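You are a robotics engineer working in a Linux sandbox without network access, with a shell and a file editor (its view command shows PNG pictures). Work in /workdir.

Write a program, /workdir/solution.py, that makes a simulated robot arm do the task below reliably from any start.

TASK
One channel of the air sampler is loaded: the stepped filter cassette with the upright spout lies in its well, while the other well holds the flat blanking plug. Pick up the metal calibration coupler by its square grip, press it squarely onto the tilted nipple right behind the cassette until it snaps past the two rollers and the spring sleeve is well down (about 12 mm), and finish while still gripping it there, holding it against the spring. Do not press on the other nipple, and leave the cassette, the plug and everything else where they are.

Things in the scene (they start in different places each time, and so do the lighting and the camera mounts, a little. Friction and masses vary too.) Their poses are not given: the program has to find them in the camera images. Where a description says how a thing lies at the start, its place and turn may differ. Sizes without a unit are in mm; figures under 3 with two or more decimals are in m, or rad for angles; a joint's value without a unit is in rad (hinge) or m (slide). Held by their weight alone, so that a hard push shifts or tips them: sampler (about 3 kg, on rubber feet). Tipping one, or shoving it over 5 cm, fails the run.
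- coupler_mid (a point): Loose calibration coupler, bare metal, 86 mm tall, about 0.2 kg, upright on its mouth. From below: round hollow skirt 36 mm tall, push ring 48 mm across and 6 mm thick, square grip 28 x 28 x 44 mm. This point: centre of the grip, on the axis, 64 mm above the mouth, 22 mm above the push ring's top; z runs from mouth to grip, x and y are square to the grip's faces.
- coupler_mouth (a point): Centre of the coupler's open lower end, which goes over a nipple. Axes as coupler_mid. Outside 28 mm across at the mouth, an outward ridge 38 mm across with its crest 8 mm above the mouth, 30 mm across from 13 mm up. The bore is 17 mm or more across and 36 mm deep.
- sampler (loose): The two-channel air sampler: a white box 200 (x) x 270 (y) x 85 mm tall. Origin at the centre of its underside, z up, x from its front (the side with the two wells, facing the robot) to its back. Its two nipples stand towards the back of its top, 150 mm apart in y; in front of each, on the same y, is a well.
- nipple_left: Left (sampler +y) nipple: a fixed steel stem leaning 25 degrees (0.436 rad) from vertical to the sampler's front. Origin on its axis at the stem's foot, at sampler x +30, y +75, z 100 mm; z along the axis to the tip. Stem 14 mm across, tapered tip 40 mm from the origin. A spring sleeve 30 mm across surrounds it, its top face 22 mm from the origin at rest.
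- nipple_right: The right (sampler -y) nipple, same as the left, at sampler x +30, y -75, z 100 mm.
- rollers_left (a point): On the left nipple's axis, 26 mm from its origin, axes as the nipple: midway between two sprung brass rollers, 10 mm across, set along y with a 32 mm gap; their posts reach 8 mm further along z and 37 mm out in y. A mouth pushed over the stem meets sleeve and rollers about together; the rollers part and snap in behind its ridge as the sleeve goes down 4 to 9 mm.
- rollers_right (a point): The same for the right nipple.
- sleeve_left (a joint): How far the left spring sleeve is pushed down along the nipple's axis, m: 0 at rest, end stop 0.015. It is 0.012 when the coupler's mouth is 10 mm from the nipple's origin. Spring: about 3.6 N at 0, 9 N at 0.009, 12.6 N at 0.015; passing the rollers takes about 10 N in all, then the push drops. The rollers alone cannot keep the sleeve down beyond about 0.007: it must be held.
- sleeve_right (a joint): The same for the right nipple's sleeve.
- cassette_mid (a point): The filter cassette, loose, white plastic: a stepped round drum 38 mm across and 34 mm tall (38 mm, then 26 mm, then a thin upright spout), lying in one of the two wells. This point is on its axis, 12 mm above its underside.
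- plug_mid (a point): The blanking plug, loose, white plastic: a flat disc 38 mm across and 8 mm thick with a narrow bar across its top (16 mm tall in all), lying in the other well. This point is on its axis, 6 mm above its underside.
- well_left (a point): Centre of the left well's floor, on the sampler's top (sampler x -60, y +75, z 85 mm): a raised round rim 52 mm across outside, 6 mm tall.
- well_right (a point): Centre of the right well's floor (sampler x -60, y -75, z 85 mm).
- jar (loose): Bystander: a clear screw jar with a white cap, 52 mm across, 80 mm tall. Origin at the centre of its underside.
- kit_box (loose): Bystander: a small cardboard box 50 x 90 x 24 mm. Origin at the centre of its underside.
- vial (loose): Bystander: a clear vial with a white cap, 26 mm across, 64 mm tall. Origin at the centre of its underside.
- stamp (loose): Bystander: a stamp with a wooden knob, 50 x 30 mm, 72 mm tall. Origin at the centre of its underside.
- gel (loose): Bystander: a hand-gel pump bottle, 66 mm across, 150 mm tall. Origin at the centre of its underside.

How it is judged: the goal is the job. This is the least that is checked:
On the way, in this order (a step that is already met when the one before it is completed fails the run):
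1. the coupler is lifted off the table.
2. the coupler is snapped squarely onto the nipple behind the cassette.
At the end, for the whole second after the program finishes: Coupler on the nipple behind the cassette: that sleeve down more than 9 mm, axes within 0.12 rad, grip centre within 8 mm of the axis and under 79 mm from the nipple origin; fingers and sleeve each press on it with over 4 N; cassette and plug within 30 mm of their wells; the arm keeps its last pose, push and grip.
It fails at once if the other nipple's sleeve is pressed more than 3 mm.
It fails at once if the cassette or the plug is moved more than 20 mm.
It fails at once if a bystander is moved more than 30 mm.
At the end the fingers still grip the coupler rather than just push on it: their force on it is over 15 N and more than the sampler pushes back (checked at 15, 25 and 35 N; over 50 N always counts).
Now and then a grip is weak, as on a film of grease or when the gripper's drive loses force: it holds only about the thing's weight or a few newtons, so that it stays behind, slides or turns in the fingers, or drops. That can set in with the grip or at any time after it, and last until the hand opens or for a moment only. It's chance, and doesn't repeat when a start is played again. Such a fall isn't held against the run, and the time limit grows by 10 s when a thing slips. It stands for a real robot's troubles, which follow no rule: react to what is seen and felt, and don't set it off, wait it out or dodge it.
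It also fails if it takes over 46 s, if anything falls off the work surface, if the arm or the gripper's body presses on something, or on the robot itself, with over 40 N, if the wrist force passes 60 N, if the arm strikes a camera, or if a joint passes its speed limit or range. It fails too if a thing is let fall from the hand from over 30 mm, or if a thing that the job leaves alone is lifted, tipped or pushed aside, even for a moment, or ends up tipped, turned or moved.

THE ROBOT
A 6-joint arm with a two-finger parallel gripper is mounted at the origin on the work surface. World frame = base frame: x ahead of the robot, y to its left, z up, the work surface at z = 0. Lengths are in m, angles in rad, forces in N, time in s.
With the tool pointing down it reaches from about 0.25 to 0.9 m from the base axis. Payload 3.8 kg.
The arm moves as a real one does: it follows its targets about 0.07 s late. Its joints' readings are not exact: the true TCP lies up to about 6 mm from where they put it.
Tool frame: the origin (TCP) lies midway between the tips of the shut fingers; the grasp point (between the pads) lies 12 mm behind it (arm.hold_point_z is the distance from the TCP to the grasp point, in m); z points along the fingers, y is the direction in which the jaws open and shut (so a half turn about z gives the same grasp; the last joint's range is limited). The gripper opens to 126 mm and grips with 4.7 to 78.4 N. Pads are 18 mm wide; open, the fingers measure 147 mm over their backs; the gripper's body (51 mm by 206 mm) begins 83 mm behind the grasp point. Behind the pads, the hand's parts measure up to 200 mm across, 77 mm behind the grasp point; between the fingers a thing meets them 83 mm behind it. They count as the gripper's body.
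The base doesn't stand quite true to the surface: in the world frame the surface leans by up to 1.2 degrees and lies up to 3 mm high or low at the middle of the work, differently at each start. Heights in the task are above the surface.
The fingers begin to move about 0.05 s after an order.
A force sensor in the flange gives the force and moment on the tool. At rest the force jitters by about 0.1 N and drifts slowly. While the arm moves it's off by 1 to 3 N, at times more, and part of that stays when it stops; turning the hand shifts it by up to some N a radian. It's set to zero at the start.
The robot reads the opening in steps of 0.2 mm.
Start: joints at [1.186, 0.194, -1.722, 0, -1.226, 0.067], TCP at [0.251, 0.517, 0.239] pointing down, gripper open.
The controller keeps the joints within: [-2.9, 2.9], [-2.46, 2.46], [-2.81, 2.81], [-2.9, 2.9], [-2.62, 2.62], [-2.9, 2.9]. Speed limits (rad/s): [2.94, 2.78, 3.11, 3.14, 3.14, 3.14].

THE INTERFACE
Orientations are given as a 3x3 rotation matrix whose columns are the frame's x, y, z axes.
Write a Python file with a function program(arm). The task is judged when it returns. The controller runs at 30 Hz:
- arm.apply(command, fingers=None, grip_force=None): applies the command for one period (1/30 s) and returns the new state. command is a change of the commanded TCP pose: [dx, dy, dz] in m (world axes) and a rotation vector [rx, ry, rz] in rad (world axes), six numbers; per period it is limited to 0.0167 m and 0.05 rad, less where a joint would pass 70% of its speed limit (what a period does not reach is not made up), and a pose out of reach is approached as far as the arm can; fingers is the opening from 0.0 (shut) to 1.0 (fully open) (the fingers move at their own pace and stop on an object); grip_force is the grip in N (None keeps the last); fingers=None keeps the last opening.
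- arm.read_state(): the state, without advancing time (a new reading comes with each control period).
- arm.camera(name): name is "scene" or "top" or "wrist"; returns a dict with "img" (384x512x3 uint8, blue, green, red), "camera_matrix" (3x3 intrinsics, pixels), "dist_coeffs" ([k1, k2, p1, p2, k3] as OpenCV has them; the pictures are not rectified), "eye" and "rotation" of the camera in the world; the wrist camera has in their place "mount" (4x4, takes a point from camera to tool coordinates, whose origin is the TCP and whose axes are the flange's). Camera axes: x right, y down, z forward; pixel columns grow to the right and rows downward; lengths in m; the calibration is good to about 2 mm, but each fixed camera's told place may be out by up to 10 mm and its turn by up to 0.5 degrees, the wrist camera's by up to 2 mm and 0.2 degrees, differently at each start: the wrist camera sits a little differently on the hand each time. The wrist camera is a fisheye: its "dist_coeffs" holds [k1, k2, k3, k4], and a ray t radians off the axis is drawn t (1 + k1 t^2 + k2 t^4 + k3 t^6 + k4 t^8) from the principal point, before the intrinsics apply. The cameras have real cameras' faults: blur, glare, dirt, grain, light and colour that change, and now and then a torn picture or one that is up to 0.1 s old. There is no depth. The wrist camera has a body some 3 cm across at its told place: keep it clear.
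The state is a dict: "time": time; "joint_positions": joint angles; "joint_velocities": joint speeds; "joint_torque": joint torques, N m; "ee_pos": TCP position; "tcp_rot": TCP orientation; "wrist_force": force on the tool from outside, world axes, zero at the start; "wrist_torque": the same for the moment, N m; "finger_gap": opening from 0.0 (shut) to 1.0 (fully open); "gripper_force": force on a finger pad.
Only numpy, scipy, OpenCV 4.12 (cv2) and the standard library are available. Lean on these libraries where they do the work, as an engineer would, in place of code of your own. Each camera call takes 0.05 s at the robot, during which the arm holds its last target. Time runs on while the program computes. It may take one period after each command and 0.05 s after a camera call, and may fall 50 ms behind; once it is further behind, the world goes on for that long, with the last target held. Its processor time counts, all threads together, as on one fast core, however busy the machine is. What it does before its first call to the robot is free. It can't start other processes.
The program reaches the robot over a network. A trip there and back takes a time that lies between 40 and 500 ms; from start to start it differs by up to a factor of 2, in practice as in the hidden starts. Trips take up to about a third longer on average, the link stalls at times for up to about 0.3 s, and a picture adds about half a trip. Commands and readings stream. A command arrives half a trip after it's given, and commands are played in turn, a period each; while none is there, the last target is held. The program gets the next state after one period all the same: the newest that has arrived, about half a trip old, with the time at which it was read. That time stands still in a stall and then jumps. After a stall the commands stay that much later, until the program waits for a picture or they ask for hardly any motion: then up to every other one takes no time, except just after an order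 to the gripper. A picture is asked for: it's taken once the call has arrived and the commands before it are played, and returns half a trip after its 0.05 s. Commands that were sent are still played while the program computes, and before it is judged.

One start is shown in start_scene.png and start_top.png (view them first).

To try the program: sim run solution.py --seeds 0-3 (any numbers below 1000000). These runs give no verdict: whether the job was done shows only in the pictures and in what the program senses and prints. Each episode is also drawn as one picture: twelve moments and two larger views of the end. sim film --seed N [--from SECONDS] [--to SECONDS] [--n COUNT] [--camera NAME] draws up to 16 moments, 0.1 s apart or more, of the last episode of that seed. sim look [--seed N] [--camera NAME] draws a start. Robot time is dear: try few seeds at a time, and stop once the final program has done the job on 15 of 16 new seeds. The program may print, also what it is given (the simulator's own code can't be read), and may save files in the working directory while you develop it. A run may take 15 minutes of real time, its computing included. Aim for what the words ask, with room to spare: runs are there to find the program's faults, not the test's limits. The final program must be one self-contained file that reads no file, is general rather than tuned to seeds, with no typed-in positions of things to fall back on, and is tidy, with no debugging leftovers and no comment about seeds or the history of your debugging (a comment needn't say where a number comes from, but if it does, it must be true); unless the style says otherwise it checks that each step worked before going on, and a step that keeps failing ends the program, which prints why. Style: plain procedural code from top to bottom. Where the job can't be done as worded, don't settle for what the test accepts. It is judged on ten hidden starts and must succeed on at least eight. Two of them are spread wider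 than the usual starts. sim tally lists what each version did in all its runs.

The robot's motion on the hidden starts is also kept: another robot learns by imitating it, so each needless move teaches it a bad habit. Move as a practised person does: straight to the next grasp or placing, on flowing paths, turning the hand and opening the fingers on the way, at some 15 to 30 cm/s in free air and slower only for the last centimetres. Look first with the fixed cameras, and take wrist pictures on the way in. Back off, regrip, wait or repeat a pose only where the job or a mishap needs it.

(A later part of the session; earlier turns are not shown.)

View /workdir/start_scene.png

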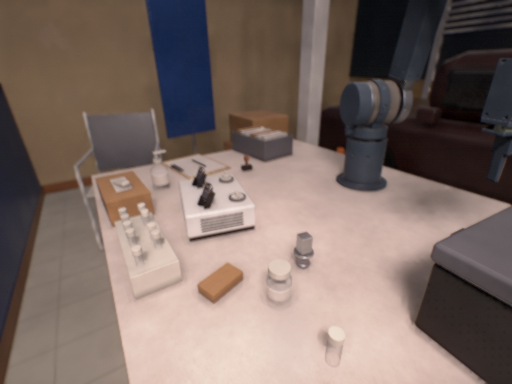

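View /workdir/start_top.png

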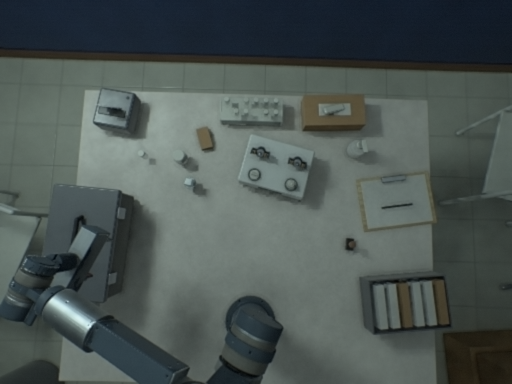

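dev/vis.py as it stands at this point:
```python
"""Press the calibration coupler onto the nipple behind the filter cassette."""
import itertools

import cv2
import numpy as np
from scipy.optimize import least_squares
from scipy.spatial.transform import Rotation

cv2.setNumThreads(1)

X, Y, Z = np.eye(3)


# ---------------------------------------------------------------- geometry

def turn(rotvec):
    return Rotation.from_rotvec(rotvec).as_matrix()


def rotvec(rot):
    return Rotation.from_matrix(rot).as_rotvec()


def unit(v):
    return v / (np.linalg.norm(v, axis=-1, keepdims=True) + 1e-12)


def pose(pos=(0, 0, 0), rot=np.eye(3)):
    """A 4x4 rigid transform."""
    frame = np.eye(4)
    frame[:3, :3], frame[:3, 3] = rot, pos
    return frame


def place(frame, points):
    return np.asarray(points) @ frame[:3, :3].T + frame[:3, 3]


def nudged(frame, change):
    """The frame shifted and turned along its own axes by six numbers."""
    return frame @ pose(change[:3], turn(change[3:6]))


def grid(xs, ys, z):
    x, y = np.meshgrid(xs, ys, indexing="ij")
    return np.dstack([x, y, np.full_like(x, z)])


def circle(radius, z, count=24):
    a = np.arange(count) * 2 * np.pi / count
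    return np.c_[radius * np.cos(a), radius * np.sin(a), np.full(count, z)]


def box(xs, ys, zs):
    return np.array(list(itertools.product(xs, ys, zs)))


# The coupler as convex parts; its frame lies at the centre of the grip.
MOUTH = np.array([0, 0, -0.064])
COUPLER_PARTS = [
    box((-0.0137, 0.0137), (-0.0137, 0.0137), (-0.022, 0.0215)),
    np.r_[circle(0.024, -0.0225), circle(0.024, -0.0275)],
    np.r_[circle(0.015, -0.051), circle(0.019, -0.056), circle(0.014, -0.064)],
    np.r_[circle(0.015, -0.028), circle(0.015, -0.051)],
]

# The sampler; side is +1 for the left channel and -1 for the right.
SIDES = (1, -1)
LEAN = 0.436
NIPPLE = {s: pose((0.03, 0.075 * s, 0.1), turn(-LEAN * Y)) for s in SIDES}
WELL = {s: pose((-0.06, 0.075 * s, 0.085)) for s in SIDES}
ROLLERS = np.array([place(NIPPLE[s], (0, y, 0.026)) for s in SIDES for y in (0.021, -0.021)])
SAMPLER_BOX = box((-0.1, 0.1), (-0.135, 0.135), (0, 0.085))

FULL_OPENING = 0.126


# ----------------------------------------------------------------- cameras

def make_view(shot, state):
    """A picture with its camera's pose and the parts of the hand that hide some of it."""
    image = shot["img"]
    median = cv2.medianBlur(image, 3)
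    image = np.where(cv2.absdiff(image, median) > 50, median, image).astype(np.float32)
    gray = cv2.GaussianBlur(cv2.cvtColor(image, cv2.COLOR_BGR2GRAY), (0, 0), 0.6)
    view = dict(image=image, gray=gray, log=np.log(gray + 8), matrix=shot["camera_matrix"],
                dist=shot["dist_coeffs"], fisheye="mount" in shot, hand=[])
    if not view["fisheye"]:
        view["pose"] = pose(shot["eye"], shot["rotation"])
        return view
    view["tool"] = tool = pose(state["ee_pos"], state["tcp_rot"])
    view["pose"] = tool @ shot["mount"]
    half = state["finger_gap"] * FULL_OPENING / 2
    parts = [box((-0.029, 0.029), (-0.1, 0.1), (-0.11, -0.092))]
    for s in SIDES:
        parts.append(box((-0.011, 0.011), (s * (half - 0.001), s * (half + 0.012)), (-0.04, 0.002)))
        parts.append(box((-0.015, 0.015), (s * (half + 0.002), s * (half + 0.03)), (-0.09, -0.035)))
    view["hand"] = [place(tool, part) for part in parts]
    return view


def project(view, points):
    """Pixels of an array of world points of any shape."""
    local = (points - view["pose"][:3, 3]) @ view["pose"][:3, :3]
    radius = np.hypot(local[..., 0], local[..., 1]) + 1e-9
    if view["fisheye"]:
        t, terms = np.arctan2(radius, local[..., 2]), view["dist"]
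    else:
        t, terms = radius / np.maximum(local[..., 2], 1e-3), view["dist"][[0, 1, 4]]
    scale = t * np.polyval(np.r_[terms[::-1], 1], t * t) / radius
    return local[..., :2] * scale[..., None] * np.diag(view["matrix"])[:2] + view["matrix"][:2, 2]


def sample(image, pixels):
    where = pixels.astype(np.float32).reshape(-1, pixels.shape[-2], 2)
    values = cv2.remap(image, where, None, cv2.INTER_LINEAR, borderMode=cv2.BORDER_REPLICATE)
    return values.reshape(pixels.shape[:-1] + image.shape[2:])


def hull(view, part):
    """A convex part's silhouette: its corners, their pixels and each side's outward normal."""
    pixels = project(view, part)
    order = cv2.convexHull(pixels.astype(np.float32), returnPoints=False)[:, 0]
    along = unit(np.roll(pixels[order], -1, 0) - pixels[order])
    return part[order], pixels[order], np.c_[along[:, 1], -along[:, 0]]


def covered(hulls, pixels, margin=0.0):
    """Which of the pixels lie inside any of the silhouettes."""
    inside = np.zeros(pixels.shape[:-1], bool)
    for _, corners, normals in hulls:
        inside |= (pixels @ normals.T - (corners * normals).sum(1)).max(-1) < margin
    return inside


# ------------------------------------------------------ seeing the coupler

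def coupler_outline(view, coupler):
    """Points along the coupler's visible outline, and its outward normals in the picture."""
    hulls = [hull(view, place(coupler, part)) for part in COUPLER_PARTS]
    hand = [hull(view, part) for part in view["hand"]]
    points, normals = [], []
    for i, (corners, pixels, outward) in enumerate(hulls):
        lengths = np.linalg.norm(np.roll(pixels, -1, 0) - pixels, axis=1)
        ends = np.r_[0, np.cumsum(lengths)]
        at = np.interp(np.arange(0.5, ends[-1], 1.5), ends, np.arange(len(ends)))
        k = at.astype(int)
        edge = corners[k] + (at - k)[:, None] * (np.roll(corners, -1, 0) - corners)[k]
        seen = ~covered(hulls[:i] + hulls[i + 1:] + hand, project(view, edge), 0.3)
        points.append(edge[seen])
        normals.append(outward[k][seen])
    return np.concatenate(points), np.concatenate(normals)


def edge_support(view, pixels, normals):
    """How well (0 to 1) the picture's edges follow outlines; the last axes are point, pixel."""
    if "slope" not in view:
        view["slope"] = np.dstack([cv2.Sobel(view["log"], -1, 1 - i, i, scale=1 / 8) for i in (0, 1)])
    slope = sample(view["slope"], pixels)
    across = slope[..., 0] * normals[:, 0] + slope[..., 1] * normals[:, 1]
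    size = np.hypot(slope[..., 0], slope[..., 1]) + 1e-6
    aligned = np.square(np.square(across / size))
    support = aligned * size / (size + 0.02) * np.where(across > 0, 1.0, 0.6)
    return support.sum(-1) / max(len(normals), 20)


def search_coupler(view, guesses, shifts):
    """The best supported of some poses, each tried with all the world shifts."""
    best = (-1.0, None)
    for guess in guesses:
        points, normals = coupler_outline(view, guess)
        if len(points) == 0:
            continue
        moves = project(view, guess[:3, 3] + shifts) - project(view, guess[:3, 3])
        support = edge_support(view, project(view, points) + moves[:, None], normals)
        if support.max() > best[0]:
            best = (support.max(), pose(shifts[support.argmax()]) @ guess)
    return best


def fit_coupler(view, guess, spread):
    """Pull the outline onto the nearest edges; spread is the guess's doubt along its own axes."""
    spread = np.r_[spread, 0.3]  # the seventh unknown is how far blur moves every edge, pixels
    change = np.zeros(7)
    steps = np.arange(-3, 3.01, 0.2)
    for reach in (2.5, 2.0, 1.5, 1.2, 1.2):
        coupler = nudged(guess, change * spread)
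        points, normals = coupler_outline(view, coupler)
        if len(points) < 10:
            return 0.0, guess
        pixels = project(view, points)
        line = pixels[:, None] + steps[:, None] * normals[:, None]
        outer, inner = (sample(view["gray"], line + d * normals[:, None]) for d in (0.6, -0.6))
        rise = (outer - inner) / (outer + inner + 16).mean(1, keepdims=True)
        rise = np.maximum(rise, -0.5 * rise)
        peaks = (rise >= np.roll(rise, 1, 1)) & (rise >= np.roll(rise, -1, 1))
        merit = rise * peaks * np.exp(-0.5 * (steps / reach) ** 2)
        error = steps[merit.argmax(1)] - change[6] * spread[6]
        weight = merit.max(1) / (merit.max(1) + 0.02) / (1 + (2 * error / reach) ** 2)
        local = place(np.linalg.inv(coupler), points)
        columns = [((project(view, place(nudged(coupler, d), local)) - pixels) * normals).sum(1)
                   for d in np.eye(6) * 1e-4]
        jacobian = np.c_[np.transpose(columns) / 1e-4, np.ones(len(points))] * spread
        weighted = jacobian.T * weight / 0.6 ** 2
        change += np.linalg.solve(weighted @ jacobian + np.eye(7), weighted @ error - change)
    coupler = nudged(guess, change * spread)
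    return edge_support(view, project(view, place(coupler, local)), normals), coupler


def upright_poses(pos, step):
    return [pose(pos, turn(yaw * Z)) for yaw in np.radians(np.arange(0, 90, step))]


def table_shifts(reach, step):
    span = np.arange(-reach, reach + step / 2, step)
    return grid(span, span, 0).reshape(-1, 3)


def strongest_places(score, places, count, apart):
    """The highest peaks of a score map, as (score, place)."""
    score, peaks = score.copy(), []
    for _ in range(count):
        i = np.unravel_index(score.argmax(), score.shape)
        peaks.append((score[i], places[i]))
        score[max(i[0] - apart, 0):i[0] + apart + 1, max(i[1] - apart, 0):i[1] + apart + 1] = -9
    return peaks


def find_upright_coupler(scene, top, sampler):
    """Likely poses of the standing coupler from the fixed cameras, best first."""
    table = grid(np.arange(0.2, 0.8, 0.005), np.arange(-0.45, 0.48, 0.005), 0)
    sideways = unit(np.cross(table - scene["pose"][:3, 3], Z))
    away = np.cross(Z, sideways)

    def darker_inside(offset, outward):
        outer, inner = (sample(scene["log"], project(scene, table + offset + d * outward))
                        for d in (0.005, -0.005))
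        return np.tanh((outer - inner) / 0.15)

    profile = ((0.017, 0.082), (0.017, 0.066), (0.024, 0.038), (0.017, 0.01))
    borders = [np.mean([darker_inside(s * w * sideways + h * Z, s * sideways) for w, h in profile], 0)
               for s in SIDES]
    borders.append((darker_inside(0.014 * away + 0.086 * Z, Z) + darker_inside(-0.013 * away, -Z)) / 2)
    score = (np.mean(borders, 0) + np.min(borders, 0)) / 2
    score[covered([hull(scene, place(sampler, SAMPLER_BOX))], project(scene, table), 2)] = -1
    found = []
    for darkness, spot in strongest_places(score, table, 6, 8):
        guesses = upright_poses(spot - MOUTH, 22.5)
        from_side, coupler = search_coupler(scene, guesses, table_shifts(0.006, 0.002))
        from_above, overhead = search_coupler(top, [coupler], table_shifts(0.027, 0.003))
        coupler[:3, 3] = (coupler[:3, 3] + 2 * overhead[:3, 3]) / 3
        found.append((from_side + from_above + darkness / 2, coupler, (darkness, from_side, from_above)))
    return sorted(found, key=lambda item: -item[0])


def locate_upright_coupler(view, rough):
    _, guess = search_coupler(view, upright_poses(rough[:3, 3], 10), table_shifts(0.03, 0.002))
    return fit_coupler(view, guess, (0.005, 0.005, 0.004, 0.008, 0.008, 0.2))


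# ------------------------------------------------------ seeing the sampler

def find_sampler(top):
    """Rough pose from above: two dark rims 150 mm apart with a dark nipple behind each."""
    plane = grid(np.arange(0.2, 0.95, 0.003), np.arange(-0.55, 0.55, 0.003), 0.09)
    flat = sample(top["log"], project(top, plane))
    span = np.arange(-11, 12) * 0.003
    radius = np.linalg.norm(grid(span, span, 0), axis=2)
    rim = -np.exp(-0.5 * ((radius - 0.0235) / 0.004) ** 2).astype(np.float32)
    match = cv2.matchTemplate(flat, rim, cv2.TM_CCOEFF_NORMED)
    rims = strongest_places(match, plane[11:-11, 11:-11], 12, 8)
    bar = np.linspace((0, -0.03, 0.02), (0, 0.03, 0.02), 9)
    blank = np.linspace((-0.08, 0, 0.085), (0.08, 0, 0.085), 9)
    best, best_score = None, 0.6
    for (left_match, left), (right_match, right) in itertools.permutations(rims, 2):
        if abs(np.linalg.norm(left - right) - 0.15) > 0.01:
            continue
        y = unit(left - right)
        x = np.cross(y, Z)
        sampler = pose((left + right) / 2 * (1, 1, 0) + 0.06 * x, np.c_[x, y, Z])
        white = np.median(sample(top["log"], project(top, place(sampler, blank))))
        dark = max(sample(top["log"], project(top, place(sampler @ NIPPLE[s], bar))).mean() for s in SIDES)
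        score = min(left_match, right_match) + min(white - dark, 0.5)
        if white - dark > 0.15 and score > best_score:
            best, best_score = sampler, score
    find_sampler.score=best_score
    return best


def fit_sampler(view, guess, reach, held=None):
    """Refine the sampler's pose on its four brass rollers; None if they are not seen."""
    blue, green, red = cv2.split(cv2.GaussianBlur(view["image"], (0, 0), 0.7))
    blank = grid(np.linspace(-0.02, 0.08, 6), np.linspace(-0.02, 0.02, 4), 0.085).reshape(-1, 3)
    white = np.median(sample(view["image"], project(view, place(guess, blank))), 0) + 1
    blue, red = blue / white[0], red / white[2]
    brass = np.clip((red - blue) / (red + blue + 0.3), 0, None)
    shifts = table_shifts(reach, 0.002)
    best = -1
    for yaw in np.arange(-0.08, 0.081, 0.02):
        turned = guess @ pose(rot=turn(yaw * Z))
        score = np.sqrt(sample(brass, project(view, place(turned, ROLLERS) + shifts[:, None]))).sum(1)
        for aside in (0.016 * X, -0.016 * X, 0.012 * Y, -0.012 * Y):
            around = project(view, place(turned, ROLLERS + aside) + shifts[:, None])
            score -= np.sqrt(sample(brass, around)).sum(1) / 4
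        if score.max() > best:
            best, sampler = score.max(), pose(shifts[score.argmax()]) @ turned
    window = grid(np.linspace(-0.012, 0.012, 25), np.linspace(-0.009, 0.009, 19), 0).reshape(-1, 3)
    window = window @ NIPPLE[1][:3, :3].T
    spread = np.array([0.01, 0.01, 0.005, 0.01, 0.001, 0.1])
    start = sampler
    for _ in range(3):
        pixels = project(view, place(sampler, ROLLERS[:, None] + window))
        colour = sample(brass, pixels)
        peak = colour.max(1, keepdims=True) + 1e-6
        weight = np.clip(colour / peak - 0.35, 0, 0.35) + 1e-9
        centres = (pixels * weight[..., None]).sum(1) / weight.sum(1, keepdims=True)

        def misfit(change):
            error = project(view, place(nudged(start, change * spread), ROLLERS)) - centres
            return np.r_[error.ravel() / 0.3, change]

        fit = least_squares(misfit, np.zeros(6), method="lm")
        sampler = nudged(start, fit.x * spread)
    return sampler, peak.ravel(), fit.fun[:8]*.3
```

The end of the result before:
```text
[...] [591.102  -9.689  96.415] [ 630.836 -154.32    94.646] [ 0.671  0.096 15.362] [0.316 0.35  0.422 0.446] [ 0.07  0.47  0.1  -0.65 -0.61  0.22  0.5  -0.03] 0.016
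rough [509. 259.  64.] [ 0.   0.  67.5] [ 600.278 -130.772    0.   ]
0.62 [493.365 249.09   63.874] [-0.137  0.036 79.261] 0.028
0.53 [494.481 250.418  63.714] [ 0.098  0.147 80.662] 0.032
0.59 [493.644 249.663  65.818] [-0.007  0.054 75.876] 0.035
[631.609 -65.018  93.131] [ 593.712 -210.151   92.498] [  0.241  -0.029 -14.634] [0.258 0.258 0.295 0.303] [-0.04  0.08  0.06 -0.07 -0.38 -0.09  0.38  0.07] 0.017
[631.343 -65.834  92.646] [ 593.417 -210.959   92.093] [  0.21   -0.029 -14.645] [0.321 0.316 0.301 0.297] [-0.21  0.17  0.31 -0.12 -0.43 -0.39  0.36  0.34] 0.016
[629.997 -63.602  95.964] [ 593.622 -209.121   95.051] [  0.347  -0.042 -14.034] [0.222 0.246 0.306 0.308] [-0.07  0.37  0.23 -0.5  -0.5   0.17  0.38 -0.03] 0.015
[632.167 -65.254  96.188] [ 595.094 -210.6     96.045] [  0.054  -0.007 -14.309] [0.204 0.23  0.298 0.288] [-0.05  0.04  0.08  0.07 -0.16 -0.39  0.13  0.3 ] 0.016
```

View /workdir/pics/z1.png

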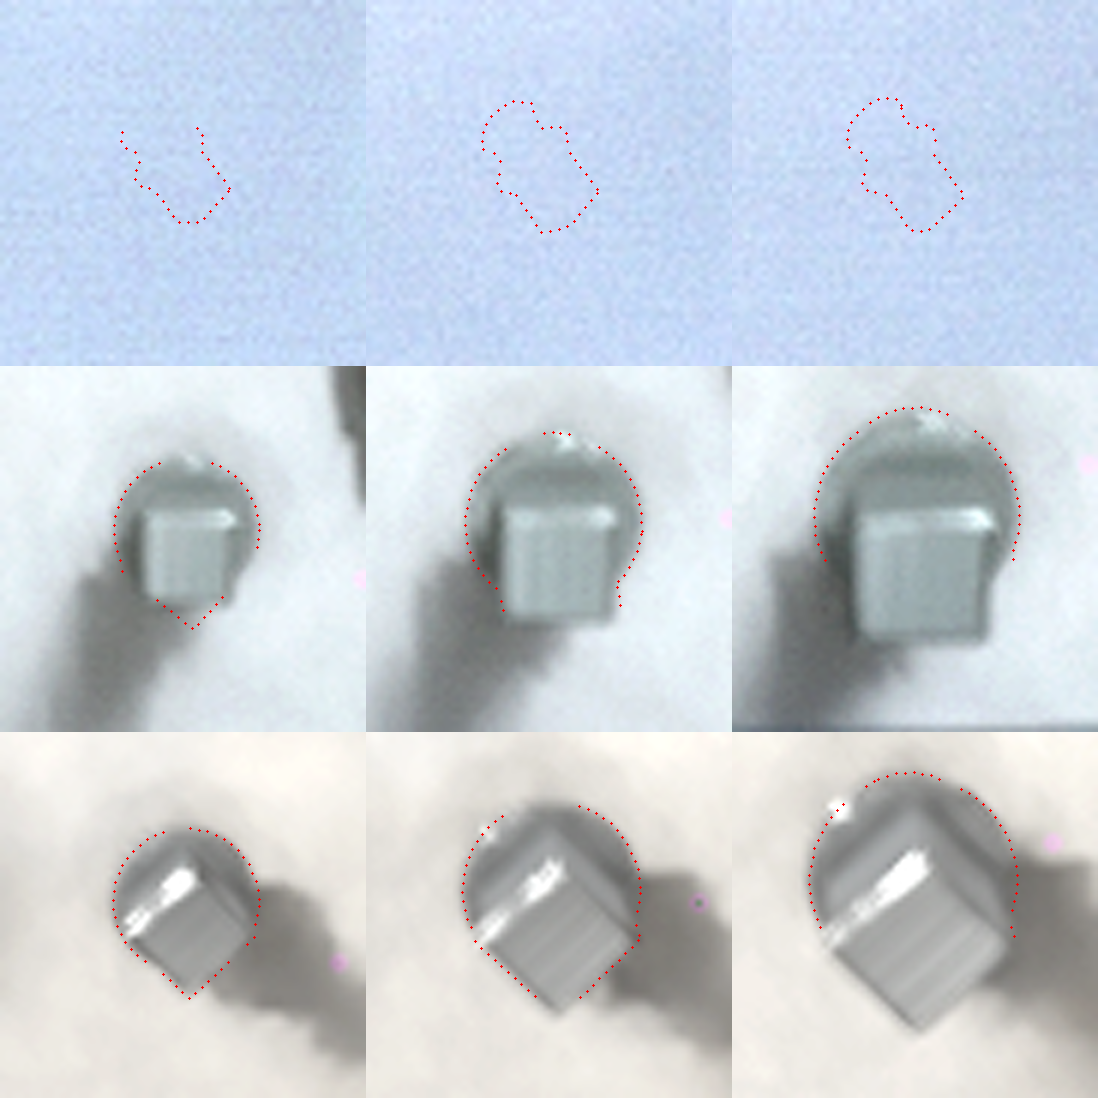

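```bash
cd /workdir; python3 - <<'E'
s=open('dev/vis.py').read()
s=s.replace("""    parts = [box((-0.029, 0.029), (-0.1, 0.1), (-0.11, -0.092))]
""","""    parts = [box((-0.026, 0.026), (y - 0.035, y + 0.035), (-0.11, -0.094)) for y in (-0.07, 0, 0.07)]
""")
s=s.replace("image = np.where(cv2.absdiff(image, median) > 50, median, image)","image = np.where(cv2.absdiff(image, median) > 30, median, image)")
a=s.index("def coupler_outline"); b=s.index("def search_coupler")
s=s[:a]+'''def coupler_outline(view, coupler):
    """Points along the coupler's visible edges, with their outward normals in the picture.

    The third result weighs an edge that is brighter inside: rare on the silhouette,
    common around the grip's end face.
    """
    hulls = [hull(view, place(coupler, part)) for part in COUPLER_PARTS]
    points, normals, bright = [], [], []
    for i, part in enumerate(hulls):
        edge, outward = walk_around(part)
        seen = ~covered(hulls[:i] + hulls[i + 1:] + view["hand"], project(view, edge))
        points.append(edge[seen])
        normals.append(outward[seen])
        bright.append(np.full(seen.sum(), 0.6))
    if view["fisheye"] and place(np.linalg.inv(coupler), view["pose"][:3, 3])[2] > 0.06:
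        edge, outward = walk_around(hull(view, place(coupler, GRIP_END)))
        pixels = project(view, edge)
        seen = covered(hulls, pixels + outward) & ~covered(view["hand"], pixels)
        points.append(edge[seen])
        normals.append(outward[seen])
        bright.append(np.full(seen.sum(), 1.5))
    return np.concatenate(points), np.concatenate(normals), np.concatenate(bright)


def edge_support(view, pixels, normals, bright):
    """How well (0 to 1) the picture's edges follow outlines; the last axes are point, pixel."""
    slope = sample(view["slope"], pixels)
    across = slope[..., 0] * normals[:, 0] + slope[..., 1] * normals[:, 1]
    size = np.hypot(slope[..., 0], slope[..., 1]) + 1e-6
    aligned = np.square(np.square(across / size))
    support = aligned * size / (size + 0.02) * np.where(across > 0, 1, bright) / np.maximum(bright, 1)
    return support.sum(-1) / max(len(normals), 20)


'''+s[b:]
s=s.replace('''def covered(''','''def walk_around(silhouette):
    """World points 1.5 pixels apart around a silhouette, and the outward normal at each."""
    corners, pixels, normals = silhouette
    ends = np.r_[0, np.cumsum(np.linalg.norm(np.roll(pixels, -1, 0) - pixels, axis=1))]
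    at = np.interp(np.arange(0, ends[-1], 1.5), ends, np.arange(len(ends)))
    k = np.minimum(at.astype(int), len(corners) - 1)
    return corners[k] + (at - k)[:, None] * (np.roll(corners, -1, 0) - corners)[k], normals[k]


def covered(''')
s=s.replace('view["hand"] = [place(tool, part) for','view["hand"] = [hull(view, place(tool, part)) for')
s=s.replace('''    if not view["fisheye"]:
        view["pose"]''','''    view["slope"] = np.dstack([cv2.Sobel(view["log"], -1, 1 - i, i, scale=1 / 8) for i in (0, 1)])
    if not view["fisheye"]:
        view["pose"]''')
s=s.replace("points, normals = coupler_outline","points, normals, bright = coupler_outline").replace("moves[:, None], normals)","moves[:, None], normals, bright)").replace("local)), normals), coupler","local)), normals, bright), coupler").replace("-0.5 * rise)","-rise * bright[:, None] ** 2)")
s=s.replace("\n# The sampler; side","GRIP_END = box((-0.0137, 0.0137), (-0.0137, 0.0137), (0.0215,))\n\n# The sampler; side")
a=s.index("    found = []\n    for darkness"); b=s.index("def locate_upright")
s=s[:a]+'''    found = []
    for darkness, spot in strongest_places(score, table, 14, 7):
        guesses = upright_poses(spot - MOUTH, 22.5)
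        from_side, coupler = search_coupler(scene, guesses, table_shifts(0.008, 0.002))
        from_above, overhead = search_coupler(top, [coupler], table_shifts(0.024, 0.003))
        around = np.r_[circle(0.045, -0.04), circle(0.055, -0.04), circle(0.065, -0.04)]
        clutter = np.linalg.norm(sample(top["slope"], project(top, place(overhead, around))), axis=1).mean()
        ring=sample(top['log'], project(top, place(overhead, around))); tone=np.median(ring)-np.median(sample(top['log'],project(top,table[::5,::5])))
        ins=sample(scene['log'],project(scene,place(coupler,box((-.007,0,.007),(-.007,0,.007),np.linspace(-.055,.015,8)))))
        p,n,_=coupler_outline(scene,coupler); out=sample(scene['log'],project(scene,p)+4*n)
        dk=(out[:,None]>ins[None]+.05).mean()
        coupler[:3, 3] = (coupler[:3, 3] + overhead[:3, 3]) / 2
        found.append((from_side + from_above/2 + dk / 2 -5*clutter, coupler, (darkness, from_side, from_above,clutter*10,tone,dk)))
    return sorted(found, key=lambda item: -item[0])


'''+s[b:]
open('dev/vis.py','w').write(s)
E
OMP_NUM_THREADS=1 python3 dev/t3.py | grep -v '^\['
```

View /workdir/pics/z1.png

```text
0 1.28 [ 0.649 -0.19 ] -17 | 1.14 [ 0.358 -0.374] [ 0.51  0.39  0.69  0.11 -0.07  0.91] | 0.98 [0.439 0.261] [0.75 0.52 0.45 0.21 0.13 0.67] 0.01 0.01 0.11
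1 1.15 [ 0.58  -0.078] 15 | 1.28 [0.623 0.251] [0.95 0.68 0.64 0.25 0.14 0.81] | 0.82 [0.79  0.146] [0.67 0.36 0.38 0.38 0.12 0.93] 0.01 0.01 0.12
2 1.25 [ 0.6   -0.131] -14 | 1.26 [0.506 0.259] [0.85 0.65 0.54 0.22 0.13 0.89] | 0.82 [ 0.344 -0.374] [ 0.44  0.39  0.35  0.27 -0.02  0.78] 0.00 0.01 0.12
3 1.28 [ 0.552 -0.21 ] 3 | 1.25 [0.596 0.269] [0.77 0.65 0.6  0.18 0.17 0.78] | 0.83 [0.771 0.23 ] [0.38 0.41 0.4  0.29 0.14 0.71] 0.00 0.01 0.13
4 1.25 [ 0.561 -0.034] -14 | 0.96 [0.441 0.31 ] [0.74 0.56 0.46 0.3  0.   0.65] | 0.91 [ 0.688 -0.028] [0.79 0.47 0.17 0.26 0.02 0.97] 0.00 0.01 0.12
5 1.11 [0.522 0.001] -8 | 1.28 [0.552 0.227] [0.92 0.66 0.54 0.17 0.15 0.89] | 0.83 [0.751 0.207] [0.52 0.38 0.41 0.26 0.19 0.76] 0.00 0.01 0.12
6 1.15 [ 0.653 -0.088] -4 | 0.80 [ 0.718 -0.413] [ 0.44  0.38  0.23  0.24 -0.16  0.85] | 0.73 [0.663 0.315] [0.55 0.33 0.25 0.29 0.09 0.83] 0.00 0.01 0.12
7 1.27 [ 0.58  -0.045] -9 | 0.89 [0.47  0.358] [ 0.51  0.54  0.46  0.36 -0.18  0.6 ] | 0.76 [ 0.316 -0.414] [ 0.4   0.21  0.59  0.12 -0.05  0.65] 0.00 0.01 0.12
8 1.22 [ 0.511 -0.029] 9 | 0.83 [ 0.289 -0.438] [ 0.38  0.24  0.66  0.13 -0.09  0.65] | 0.83 [0.327 0.331] [ 0.55  0.47  0.32  0.3  -0.26  0.69] 0.00 0.01 0.11
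9 1.11 [ 0.67 -0.04] 9 | 1.04 [0.553 0.342] [0.63 0.56 0.37 0.17 0.12 0.76] | 0.87 [ 0.305 -0.378] [ 0.27  0.29  0.66  0.15 -0.05  0.65] 0.00 0.01 0.12
10 1.22 [ 0.614 -0.161] -13 | 0.98 [0.367 0.313] [0.92 0.6  0.36 0.4  0.01 0.79] | 0.93 [ 0.324 -0.436] [ 0.32  0.31  0.67  0.15 -0.05  0.73] 0.00 0.01 0.12
11 1.03 [ 0.613 -0.206] -15 | 1.24 [0.526 0.309] [0.94 0.69 0.41 0.13 0.08 0.83] | 0.89 [ 0.298 -0.419] [ 0.48  0.3   0.67  0.14 -0.07  0.64] 0.00 0.01 0.11
12 1.16 [ 0.507 -0.07 ] -10 | 1.02 [0.399 0.367] [0.56 0.6  0.42 0.2  0.03 0.64] | 0.80 [ 0.775 -0.244] [ 0.54  0.4   0.29  0.36 -0.23  0.88] 0.00 0.01 0.12
13 1.20 [ 0.66 -0.03] -8 | 1.18 [0.343 0.347] [0.89 0.63 0.5  0.28 0.01 0.87] | 0.99 [ 0.32 -0.42] [ 0.47  0.34  0.65  0.16 -0.06  0.8 ] 0.00 0.01 0.13
14 1.10 [ 0.5   -0.163] 13 | 1.43 [0.62  0.201] [0.99 0.78 0.48 0.18 0.22 1.  ] | 0.84 [0.598 0.166] [0.34 0.31 0.55 0.24 0.22 0.75] 0.00 0.01 0.12
15 1.18 [ 0.591 -0.088] -16 | 1.34 [0.37  0.288] [0.98 0.72 0.42 0.17 0.04 1.  ] | 0.93 [0.757 0.245] [0.5  0.44 0.48 0.29 0.14 0.78] 0.00 0.01 0.11
rough [ 361. -368.   64.] [ 0.   0.  67.5] [ 648.769 -189.896    0.   ]
0.10 [ 331.145 -367.472   64.211] [0.004 0.019 3.691] 0.050
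0.08 [ 351.047 -377.878   64.123] [-0.005 -0.018 73.6  ] 0.035
0.08 [ 346.552 -365.076   62.969] [ 0.007 -0.005 49.934] 0.035
rough [623. 251.  64.] [ 0.   0.  22.5] [580.414 -78.315   0.   ]
0.59 [616.179 238.723  61.444] [ 0.013  0.685 32.744] 0.045
0.59 [617.651 239.349  60.729] [ 0.353  1.021 33.758] 0.054
0.60 [616.272 238.877  59.173] [ 0.191  1.083 35.89 ] 0.060
rough [506. 259.  64.] [ 0.   0.  67.5] [ 600.278 -130.772    0.   ]
0.55 [493.257 249.874  62.746] [-0.353 -0.013 -3.548] 0.047
0.54 [493.748 250.629  62.549] [-0.558  0.362 80.541] 0.051
0.58 [493.203 250.792  62.288] [-0.89   0.33  78.648] 0.054
```

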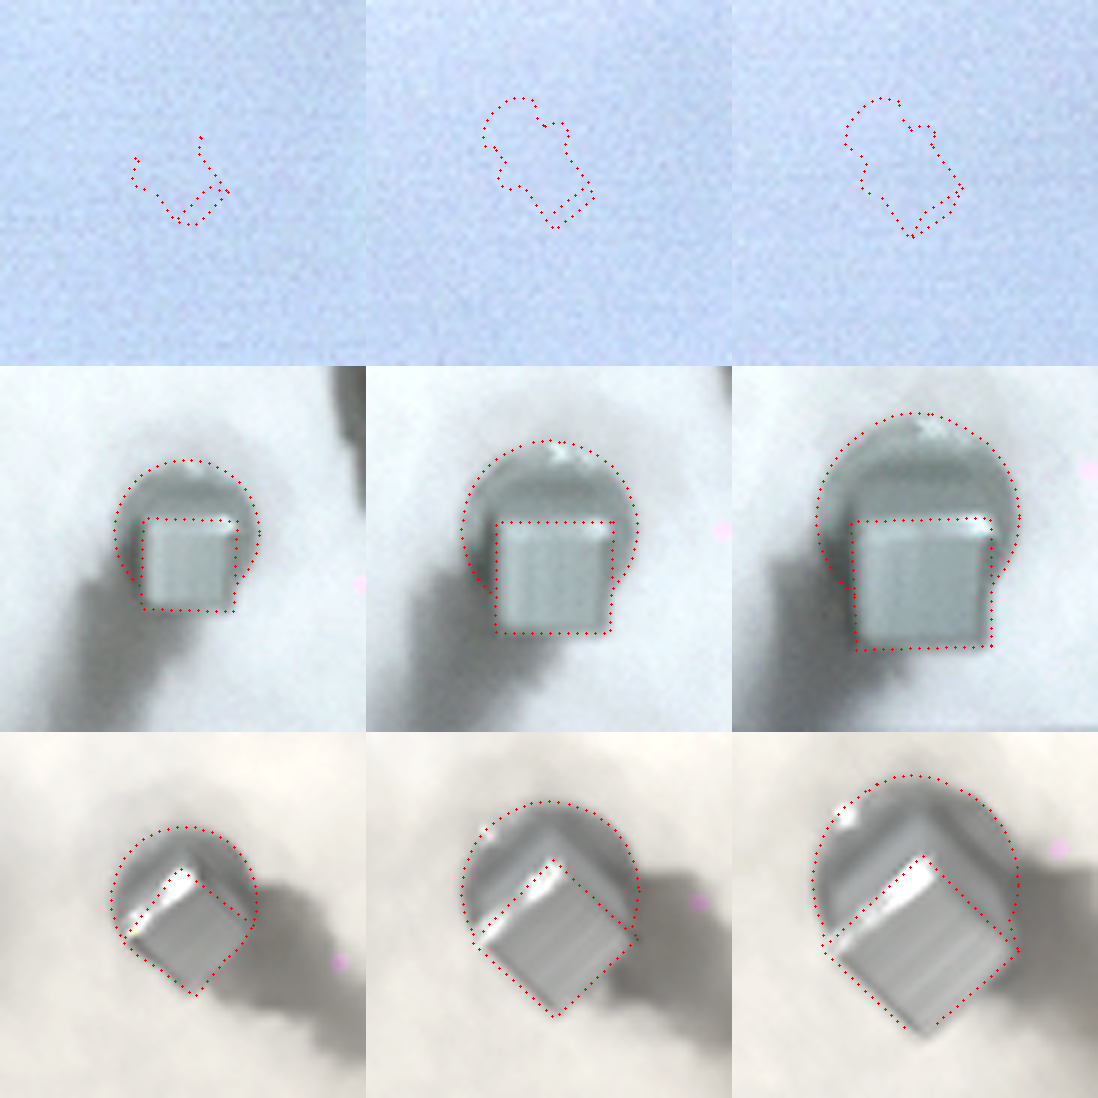

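```bash
cd /workdir; python3 - <<'E'
s=open('dev/vis.py').read()
a=s.index("def find_upright_coupler"); b=s.index("def locate_upright")
s=s[:a]+'''def find_upright_coupler(scene, top, sampler):
    """Likely poses of the standing coupler from the fixed cameras, best first."""
    behind_sampler = [hull(scene, place(sampler, SAMPLER_BOX))]
    tiles = []
    for spot in grid(np.arange(0.24, 0.8, 0.088), np.arange(-0.35, 0.46, 0.088), 0).reshape(-1, 3):
        sight = spot - scene["pose"][:3, 3]
        guess = pose(spot - MOUTH, turn((np.arctan2(sight[1], sight[0]) + 0.3) * Z))
        support, coupler = search_coupler(scene, [guess], table_shifts(0.044, 0.004))
        if not covered(behind_sampler, project(scene, place(coupler, MOUTH))):
            # Clutter matches a far, small outline by chance more easily than a near one.
            tiles.append((support, 0.2 * np.linalg.norm(sight), coupler))
    found = []
    for _, chance, coupler in sorted(tiles, key=lambda tile: tile[1] - tile[0])[:6]:
        guesses = upright_poses(coupler[:3, 3], 15)
        from_side, coupler = search_coupler(scene, guesses, table_shifts(0.008, 0.002))
        from_above, overhead = search_coupler(top, [coupler], table_shifts(0.024, 0.003))
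        points, normals, _ = coupler_outline(scene, coupler)
        outside = sample(scene["log"], project(scene, points) + 4 * normals)
        core = box((-0.007, 0.007), (-0.007, 0.007), np.linspace(-0.055, 0.015, 8))
        inside = sample(scene["log"], project(scene, place(coupler, core)))
        darker = np.mean(outside[:, None] > inside + 0.05)
        coupler[:3, 3] += (overhead - coupler)[:3, 3] / 3
        found.append((from_side - chance + 0.25 * from_above + 0.3 * darker, coupler,(from_side,from_above,darker)))
    found.sort(key=lambda item: -item[0])
    return [f for i,f in enumerate(found) if all(np.linalg.norm((f[1]-g[1])[:3,3])>.04 for g in found[:i])]


'''+s[b:]
open('dev/vis.py','w').write(s)
E
OMP_NUM_THREADS=1 python3 dev/t3.py | grep -v '^\['; sed 's/if view\["fisheye"\] and place/if place/' dev/vis.py > /tmp/vis.py; sed "s/'dev'/'\/tmp'/" dev/t3.py > /tmp/t3.py;  OMP_NUM_THREADS=1 python3 /tmp/t3.py | grep -v '^\['
```

```text
0 1.28 [ 0.649 -0.19 ] -17 | 0.67 [0.434 0.264] [0.52 0.44 0.65] | 0.53 [0.682 0.205] [0.36 0.46 0.62] 0.01 0.01 0.16
1 1.15 [ 0.58  -0.078] 15 | 0.98 [0.626 0.248] [0.69 0.65 0.81] | 0.59 [0.792 0.156] [0.36 0.33 0.91] 0.01 0.01 0.16
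2 1.25 [ 0.6   -0.131] -14 | 0.88 [0.505 0.26 ] [0.63 0.54 0.88] | 0.60 [ 0.717 -0.061] [0.43 0.25 0.95] 0.00 0.01 0.16
3 1.28 [ 0.552 -0.21 ] 3 | 0.92 [0.597 0.271] [0.65 0.6  0.84] | 0.62 [0.776 0.233] [0.42 0.4  0.75] 0.00 0.01 0.16
4 1.25 [ 0.561 -0.034] -14 | 0.74 [0.441 0.31 ] [0.58 0.46 0.66] | 0.63 [0.804 0.498] [0.39 0.28 0.92] 0.00 0.01 0.16
5 1.11 [0.522 0.001] -8 | 0.93 [0.553 0.227] [0.66 0.53 0.91] | 0.61 [0.754 0.21 ] [0.41 0.42 0.76] 0.00 0.01 0.16
6 1.15 [ 0.653 -0.088] -4 | 0.68 [0.545 0.422] [0.55 0.45 0.5 ] | 0.52 [ 0.742 -0.347] [0.44 0.25 0.82] 0.00 0.01 0.16
7 1.27 [ 0.58  -0.045] -9 | 0.73 [0.467 0.357] [0.57 0.47 0.58] | 0.60 [0.694 0.042] [0.43 0.23 0.84] 0.00 0.01 0.17
8 1.22 [ 0.511 -0.029] 9 | 0.62 [0.321 0.316] [0.49 0.37 0.69] | 0.50 [0.596 0.101] [0.34 0.27 0.82] 0.00 0.01 0.16
9 1.11 [ 0.67 -0.04] 9 | 0.77 [0.551 0.344] [0.56 0.37 0.78] | 0.56 [0.749 0.234] [0.36 0.36 0.75] 0.00 0.01 0.16
10 1.22 [ 0.614 -0.161] -13 | 0.79 [0.368 0.316] [0.61 0.36 0.78] | 0.69 [ 0.736 -0.108] [0.52 0.22 0.99] 0.00 0.01 0.16
11 1.03 [ 0.613 -0.206] -15 | 0.90 [0.528 0.31 ] [0.69 0.41 0.82] | 0.55 [0.774 0.499] [0.32 0.27 0.89] 0.00 0.01 0.16
12 1.16 [ 0.507 -0.07 ] -10 | 0.78 [0.403 0.369] [0.61 0.38 0.71] | 0.59 [0.792 0.116] [0.36 0.41 0.91] 0.00 0.01 0.15
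13 1.20 [ 0.66 -0.03] -8 | 0.87 [0.343 0.351] [0.66 0.46 0.86] | 0.46 [ 0.816 -0.154] [0.44 0.27 0.46] 0.00 0.01 0.15
14 1.10 [ 0.5   -0.163] 13 | 1.06 [0.614 0.192] [0.78 0.49 1.  ] | 0.49 [0.744 0.166] [0.32 0.36 0.72] 0.00 0.01 0.16
15 1.18 [ 0.591 -0.088] -16 | 1.00 [0.371 0.287] [0.75 0.41 0.99] | 0.69 [0.759 0.25 ] [0.45 0.48 0.79] 0.00 0.01 0.16
rough [436. 265.  64.] [ 0.  0. 60.] [ 648.769 -189.896    0.   ]
0.45 [438.265 281.625  65.159] [-0.067 -0.34  -3.826] 0.039
0.44 [438.475 282.136  65.943] [ 0.029 -0.55  -2.952] 0.044
0.45 [438.303 281.883  66.575] [-0.462 -0.467 -2.552] 0.049
rough [626. 248.  64.] [ 0.  0. 30.] [580.414 -78.315   0.   ]
0.60 [616.278 238.815  61.473] [ 0.003  0.714 33.317] 0.038
0.58 [617.527 239.342  60.7  ] [ 0.35   0.98  33.195] 0.044
0.60 [616.381 238.925  59.442] [ 0.255  1.078 34.874] 0.049
rough [505. 260.  64.] [ 0.  0. 75.] [ 600.278 -130.772    0.   ]
0.57 [493.124 250.088  63.162] [-0.456  0.281 83.295] 0.038
0.56 [493.806 250.932  62.419] [-0.637  0.405 78.866] 0.044
0.58 [493.088 250.632  62.999] [-0.916  0.293 81.105] 0.049
0 1.28 [ 0.649 -0.19 ] -17 | 0.62 [0.434 0.264] [0.49 0.39 0.62] | 0.47 [0.682 0.206] [0.32 0.38 0.63] 0.01 0.01 0.19
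1 1.15 [ 0.58  -0.078] 15 | 0.91 [0.626 0.249] [0.65 0.56 0.8 ] | 0.51 [0.548 0.052] [0.36 0.31 0.76] 0.01 0.01 0.20
2 1.25 [ 0.6   -0.131] -14 | 0.80 [0.506 0.261] [0.56 0.49 0.85] | 0.54 [ 0.712 -0.062] [0.39 0.24 0.9 ] 0.00 0.01 0.20
3 1.28 [ 0.552 -0.21 ] 3 | 0.87 [0.597 0.271] [0.63 0.52 0.81] | 0.52 [0.776 0.236] [0.36 0.32 0.68] 0.00 0.01 0.20
4 1.25 [ 0.561 -0.034] -14 | 0.72 [0.439 0.309] [0.54 0.54 0.63] | 0.57 [ 0.661 -0.101] [0.41 0.25 0.91] 0.00 0.01 0.20
5 1.11 [0.522 0.001] -8 | 0.87 [0.553 0.226] [0.62 0.5  0.86] | 0.51 [0.754 0.21 ] [0.36 0.33 0.67] 0.00 0.01 0.22
6 1.15 [ 0.653 -0.088] -4 | 0.68 [0.544 0.422] [0.52 0.48 0.54] | 0.50 [0.651 0.295] [0.35 0.3  0.68] 0.00 0.01 0.21
7 1.27 [ 0.58  -0.045] -9 | 0.72 [0.467 0.357] [0.55 0.51 0.59] | 0.53 [0.691 0.049] [0.39 0.21 0.8 ] 0.00 0.01 0.21
8 1.22 [ 0.511 -0.029] 9 | 0.60 [0.326 0.324] [0.47 0.36 0.66] | 0.43 [0.413 0.499] [0.32 0.31 0.56] 0.00 0.01 0.19
9 1.11 [ 0.67 -0.04] 9 | 0.70 [0.555 0.349] [0.51 0.37 0.72] | 0.46 [0.748 0.232] [0.31 0.3  0.64] 0.00 0.01 0.19
10 1.22 [ 0.614 -0.161] -13 | 0.78 [0.368 0.323] [0.59 0.43 0.78] | 0.62 [ 0.737 -0.114] [0.47 0.2  0.92] 0.00 0.01 0.18
11 1.03 [ 0.613 -0.206] -15 | 0.81 [0.528 0.31 ] [0.6  0.42 0.78] | 0.47 [0.776 0.501] [0.26 0.23 0.84] 0.00 0.01 0.19
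12 1.16 [ 0.507 -0.07 ] -10 | 0.71 [0.402 0.365] [0.56 0.41 0.63] | 0.53 [ 0.803 -0.004] [0.39 0.29 0.76] 0.00 0.01 0.18
13 1.20 [ 0.66 -0.03] -8 | 0.82 [0.351 0.36 ] [0.63 0.43 0.83] | 0.55 [ 0.327 -0.403] [0.4  0.63 0.82] 0.00 0.01 0.18
14 1.10 [ 0.5   -0.163] 13 | 1.00 [0.621 0.201] [0.74 0.49 0.96] | 0.47 [0.743 0.166] [0.33 0.3  0.66] 0.00 0.01 0.19
15 1.18 [ 0.591 -0.088] -16 | 0.97 [0.371 0.287] [0.71 0.49 0.96] | 0.58 [0.759 0.25 ] [0.39 0.39 0.69] 0.00 0.01 0.18
rough [436. 265.  64.] [0. 0. 0.] [ 648.769 -189.896    0.   ]
0.45 [438.265 281.625  65.159] [-0.067 -0.34  -3.826] 0.035
0.44 [438.475 282.136  65.943] [ 0.029 -0.55  -2.952] 0.039
0.45 [438.303 281.883  66.575] [-0.462 -0.467 -2.552] 0.046
rough [626. 249.  64.] [ 0.  0. 45.] [580.414 -78.315   0.   ]
0.60 [616.297 238.808  61.597] [ 0.038  0.689 33.006] 0.034
0.59 [617.794 239.468  60.864] [ 0.285  0.994 33.937] 0.039
0.60 [616.307 238.916  59.286] [ 0.197  1.045 35.187] 0.045
rough [506. 261.  64.] [ 0.  0. 60.] [ 600.278 -130.772    0.   ]
0.55 [493.257 249.874  62.746] [-0.353 -0.013 -3.548] 0.034
0.54 [493.748 250.629  62.549] [-0.558  0.362 80.541] 0.040
0.58 [493.203 250.792  62.288] [-0.89   0.33  78.648] 0.041
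```

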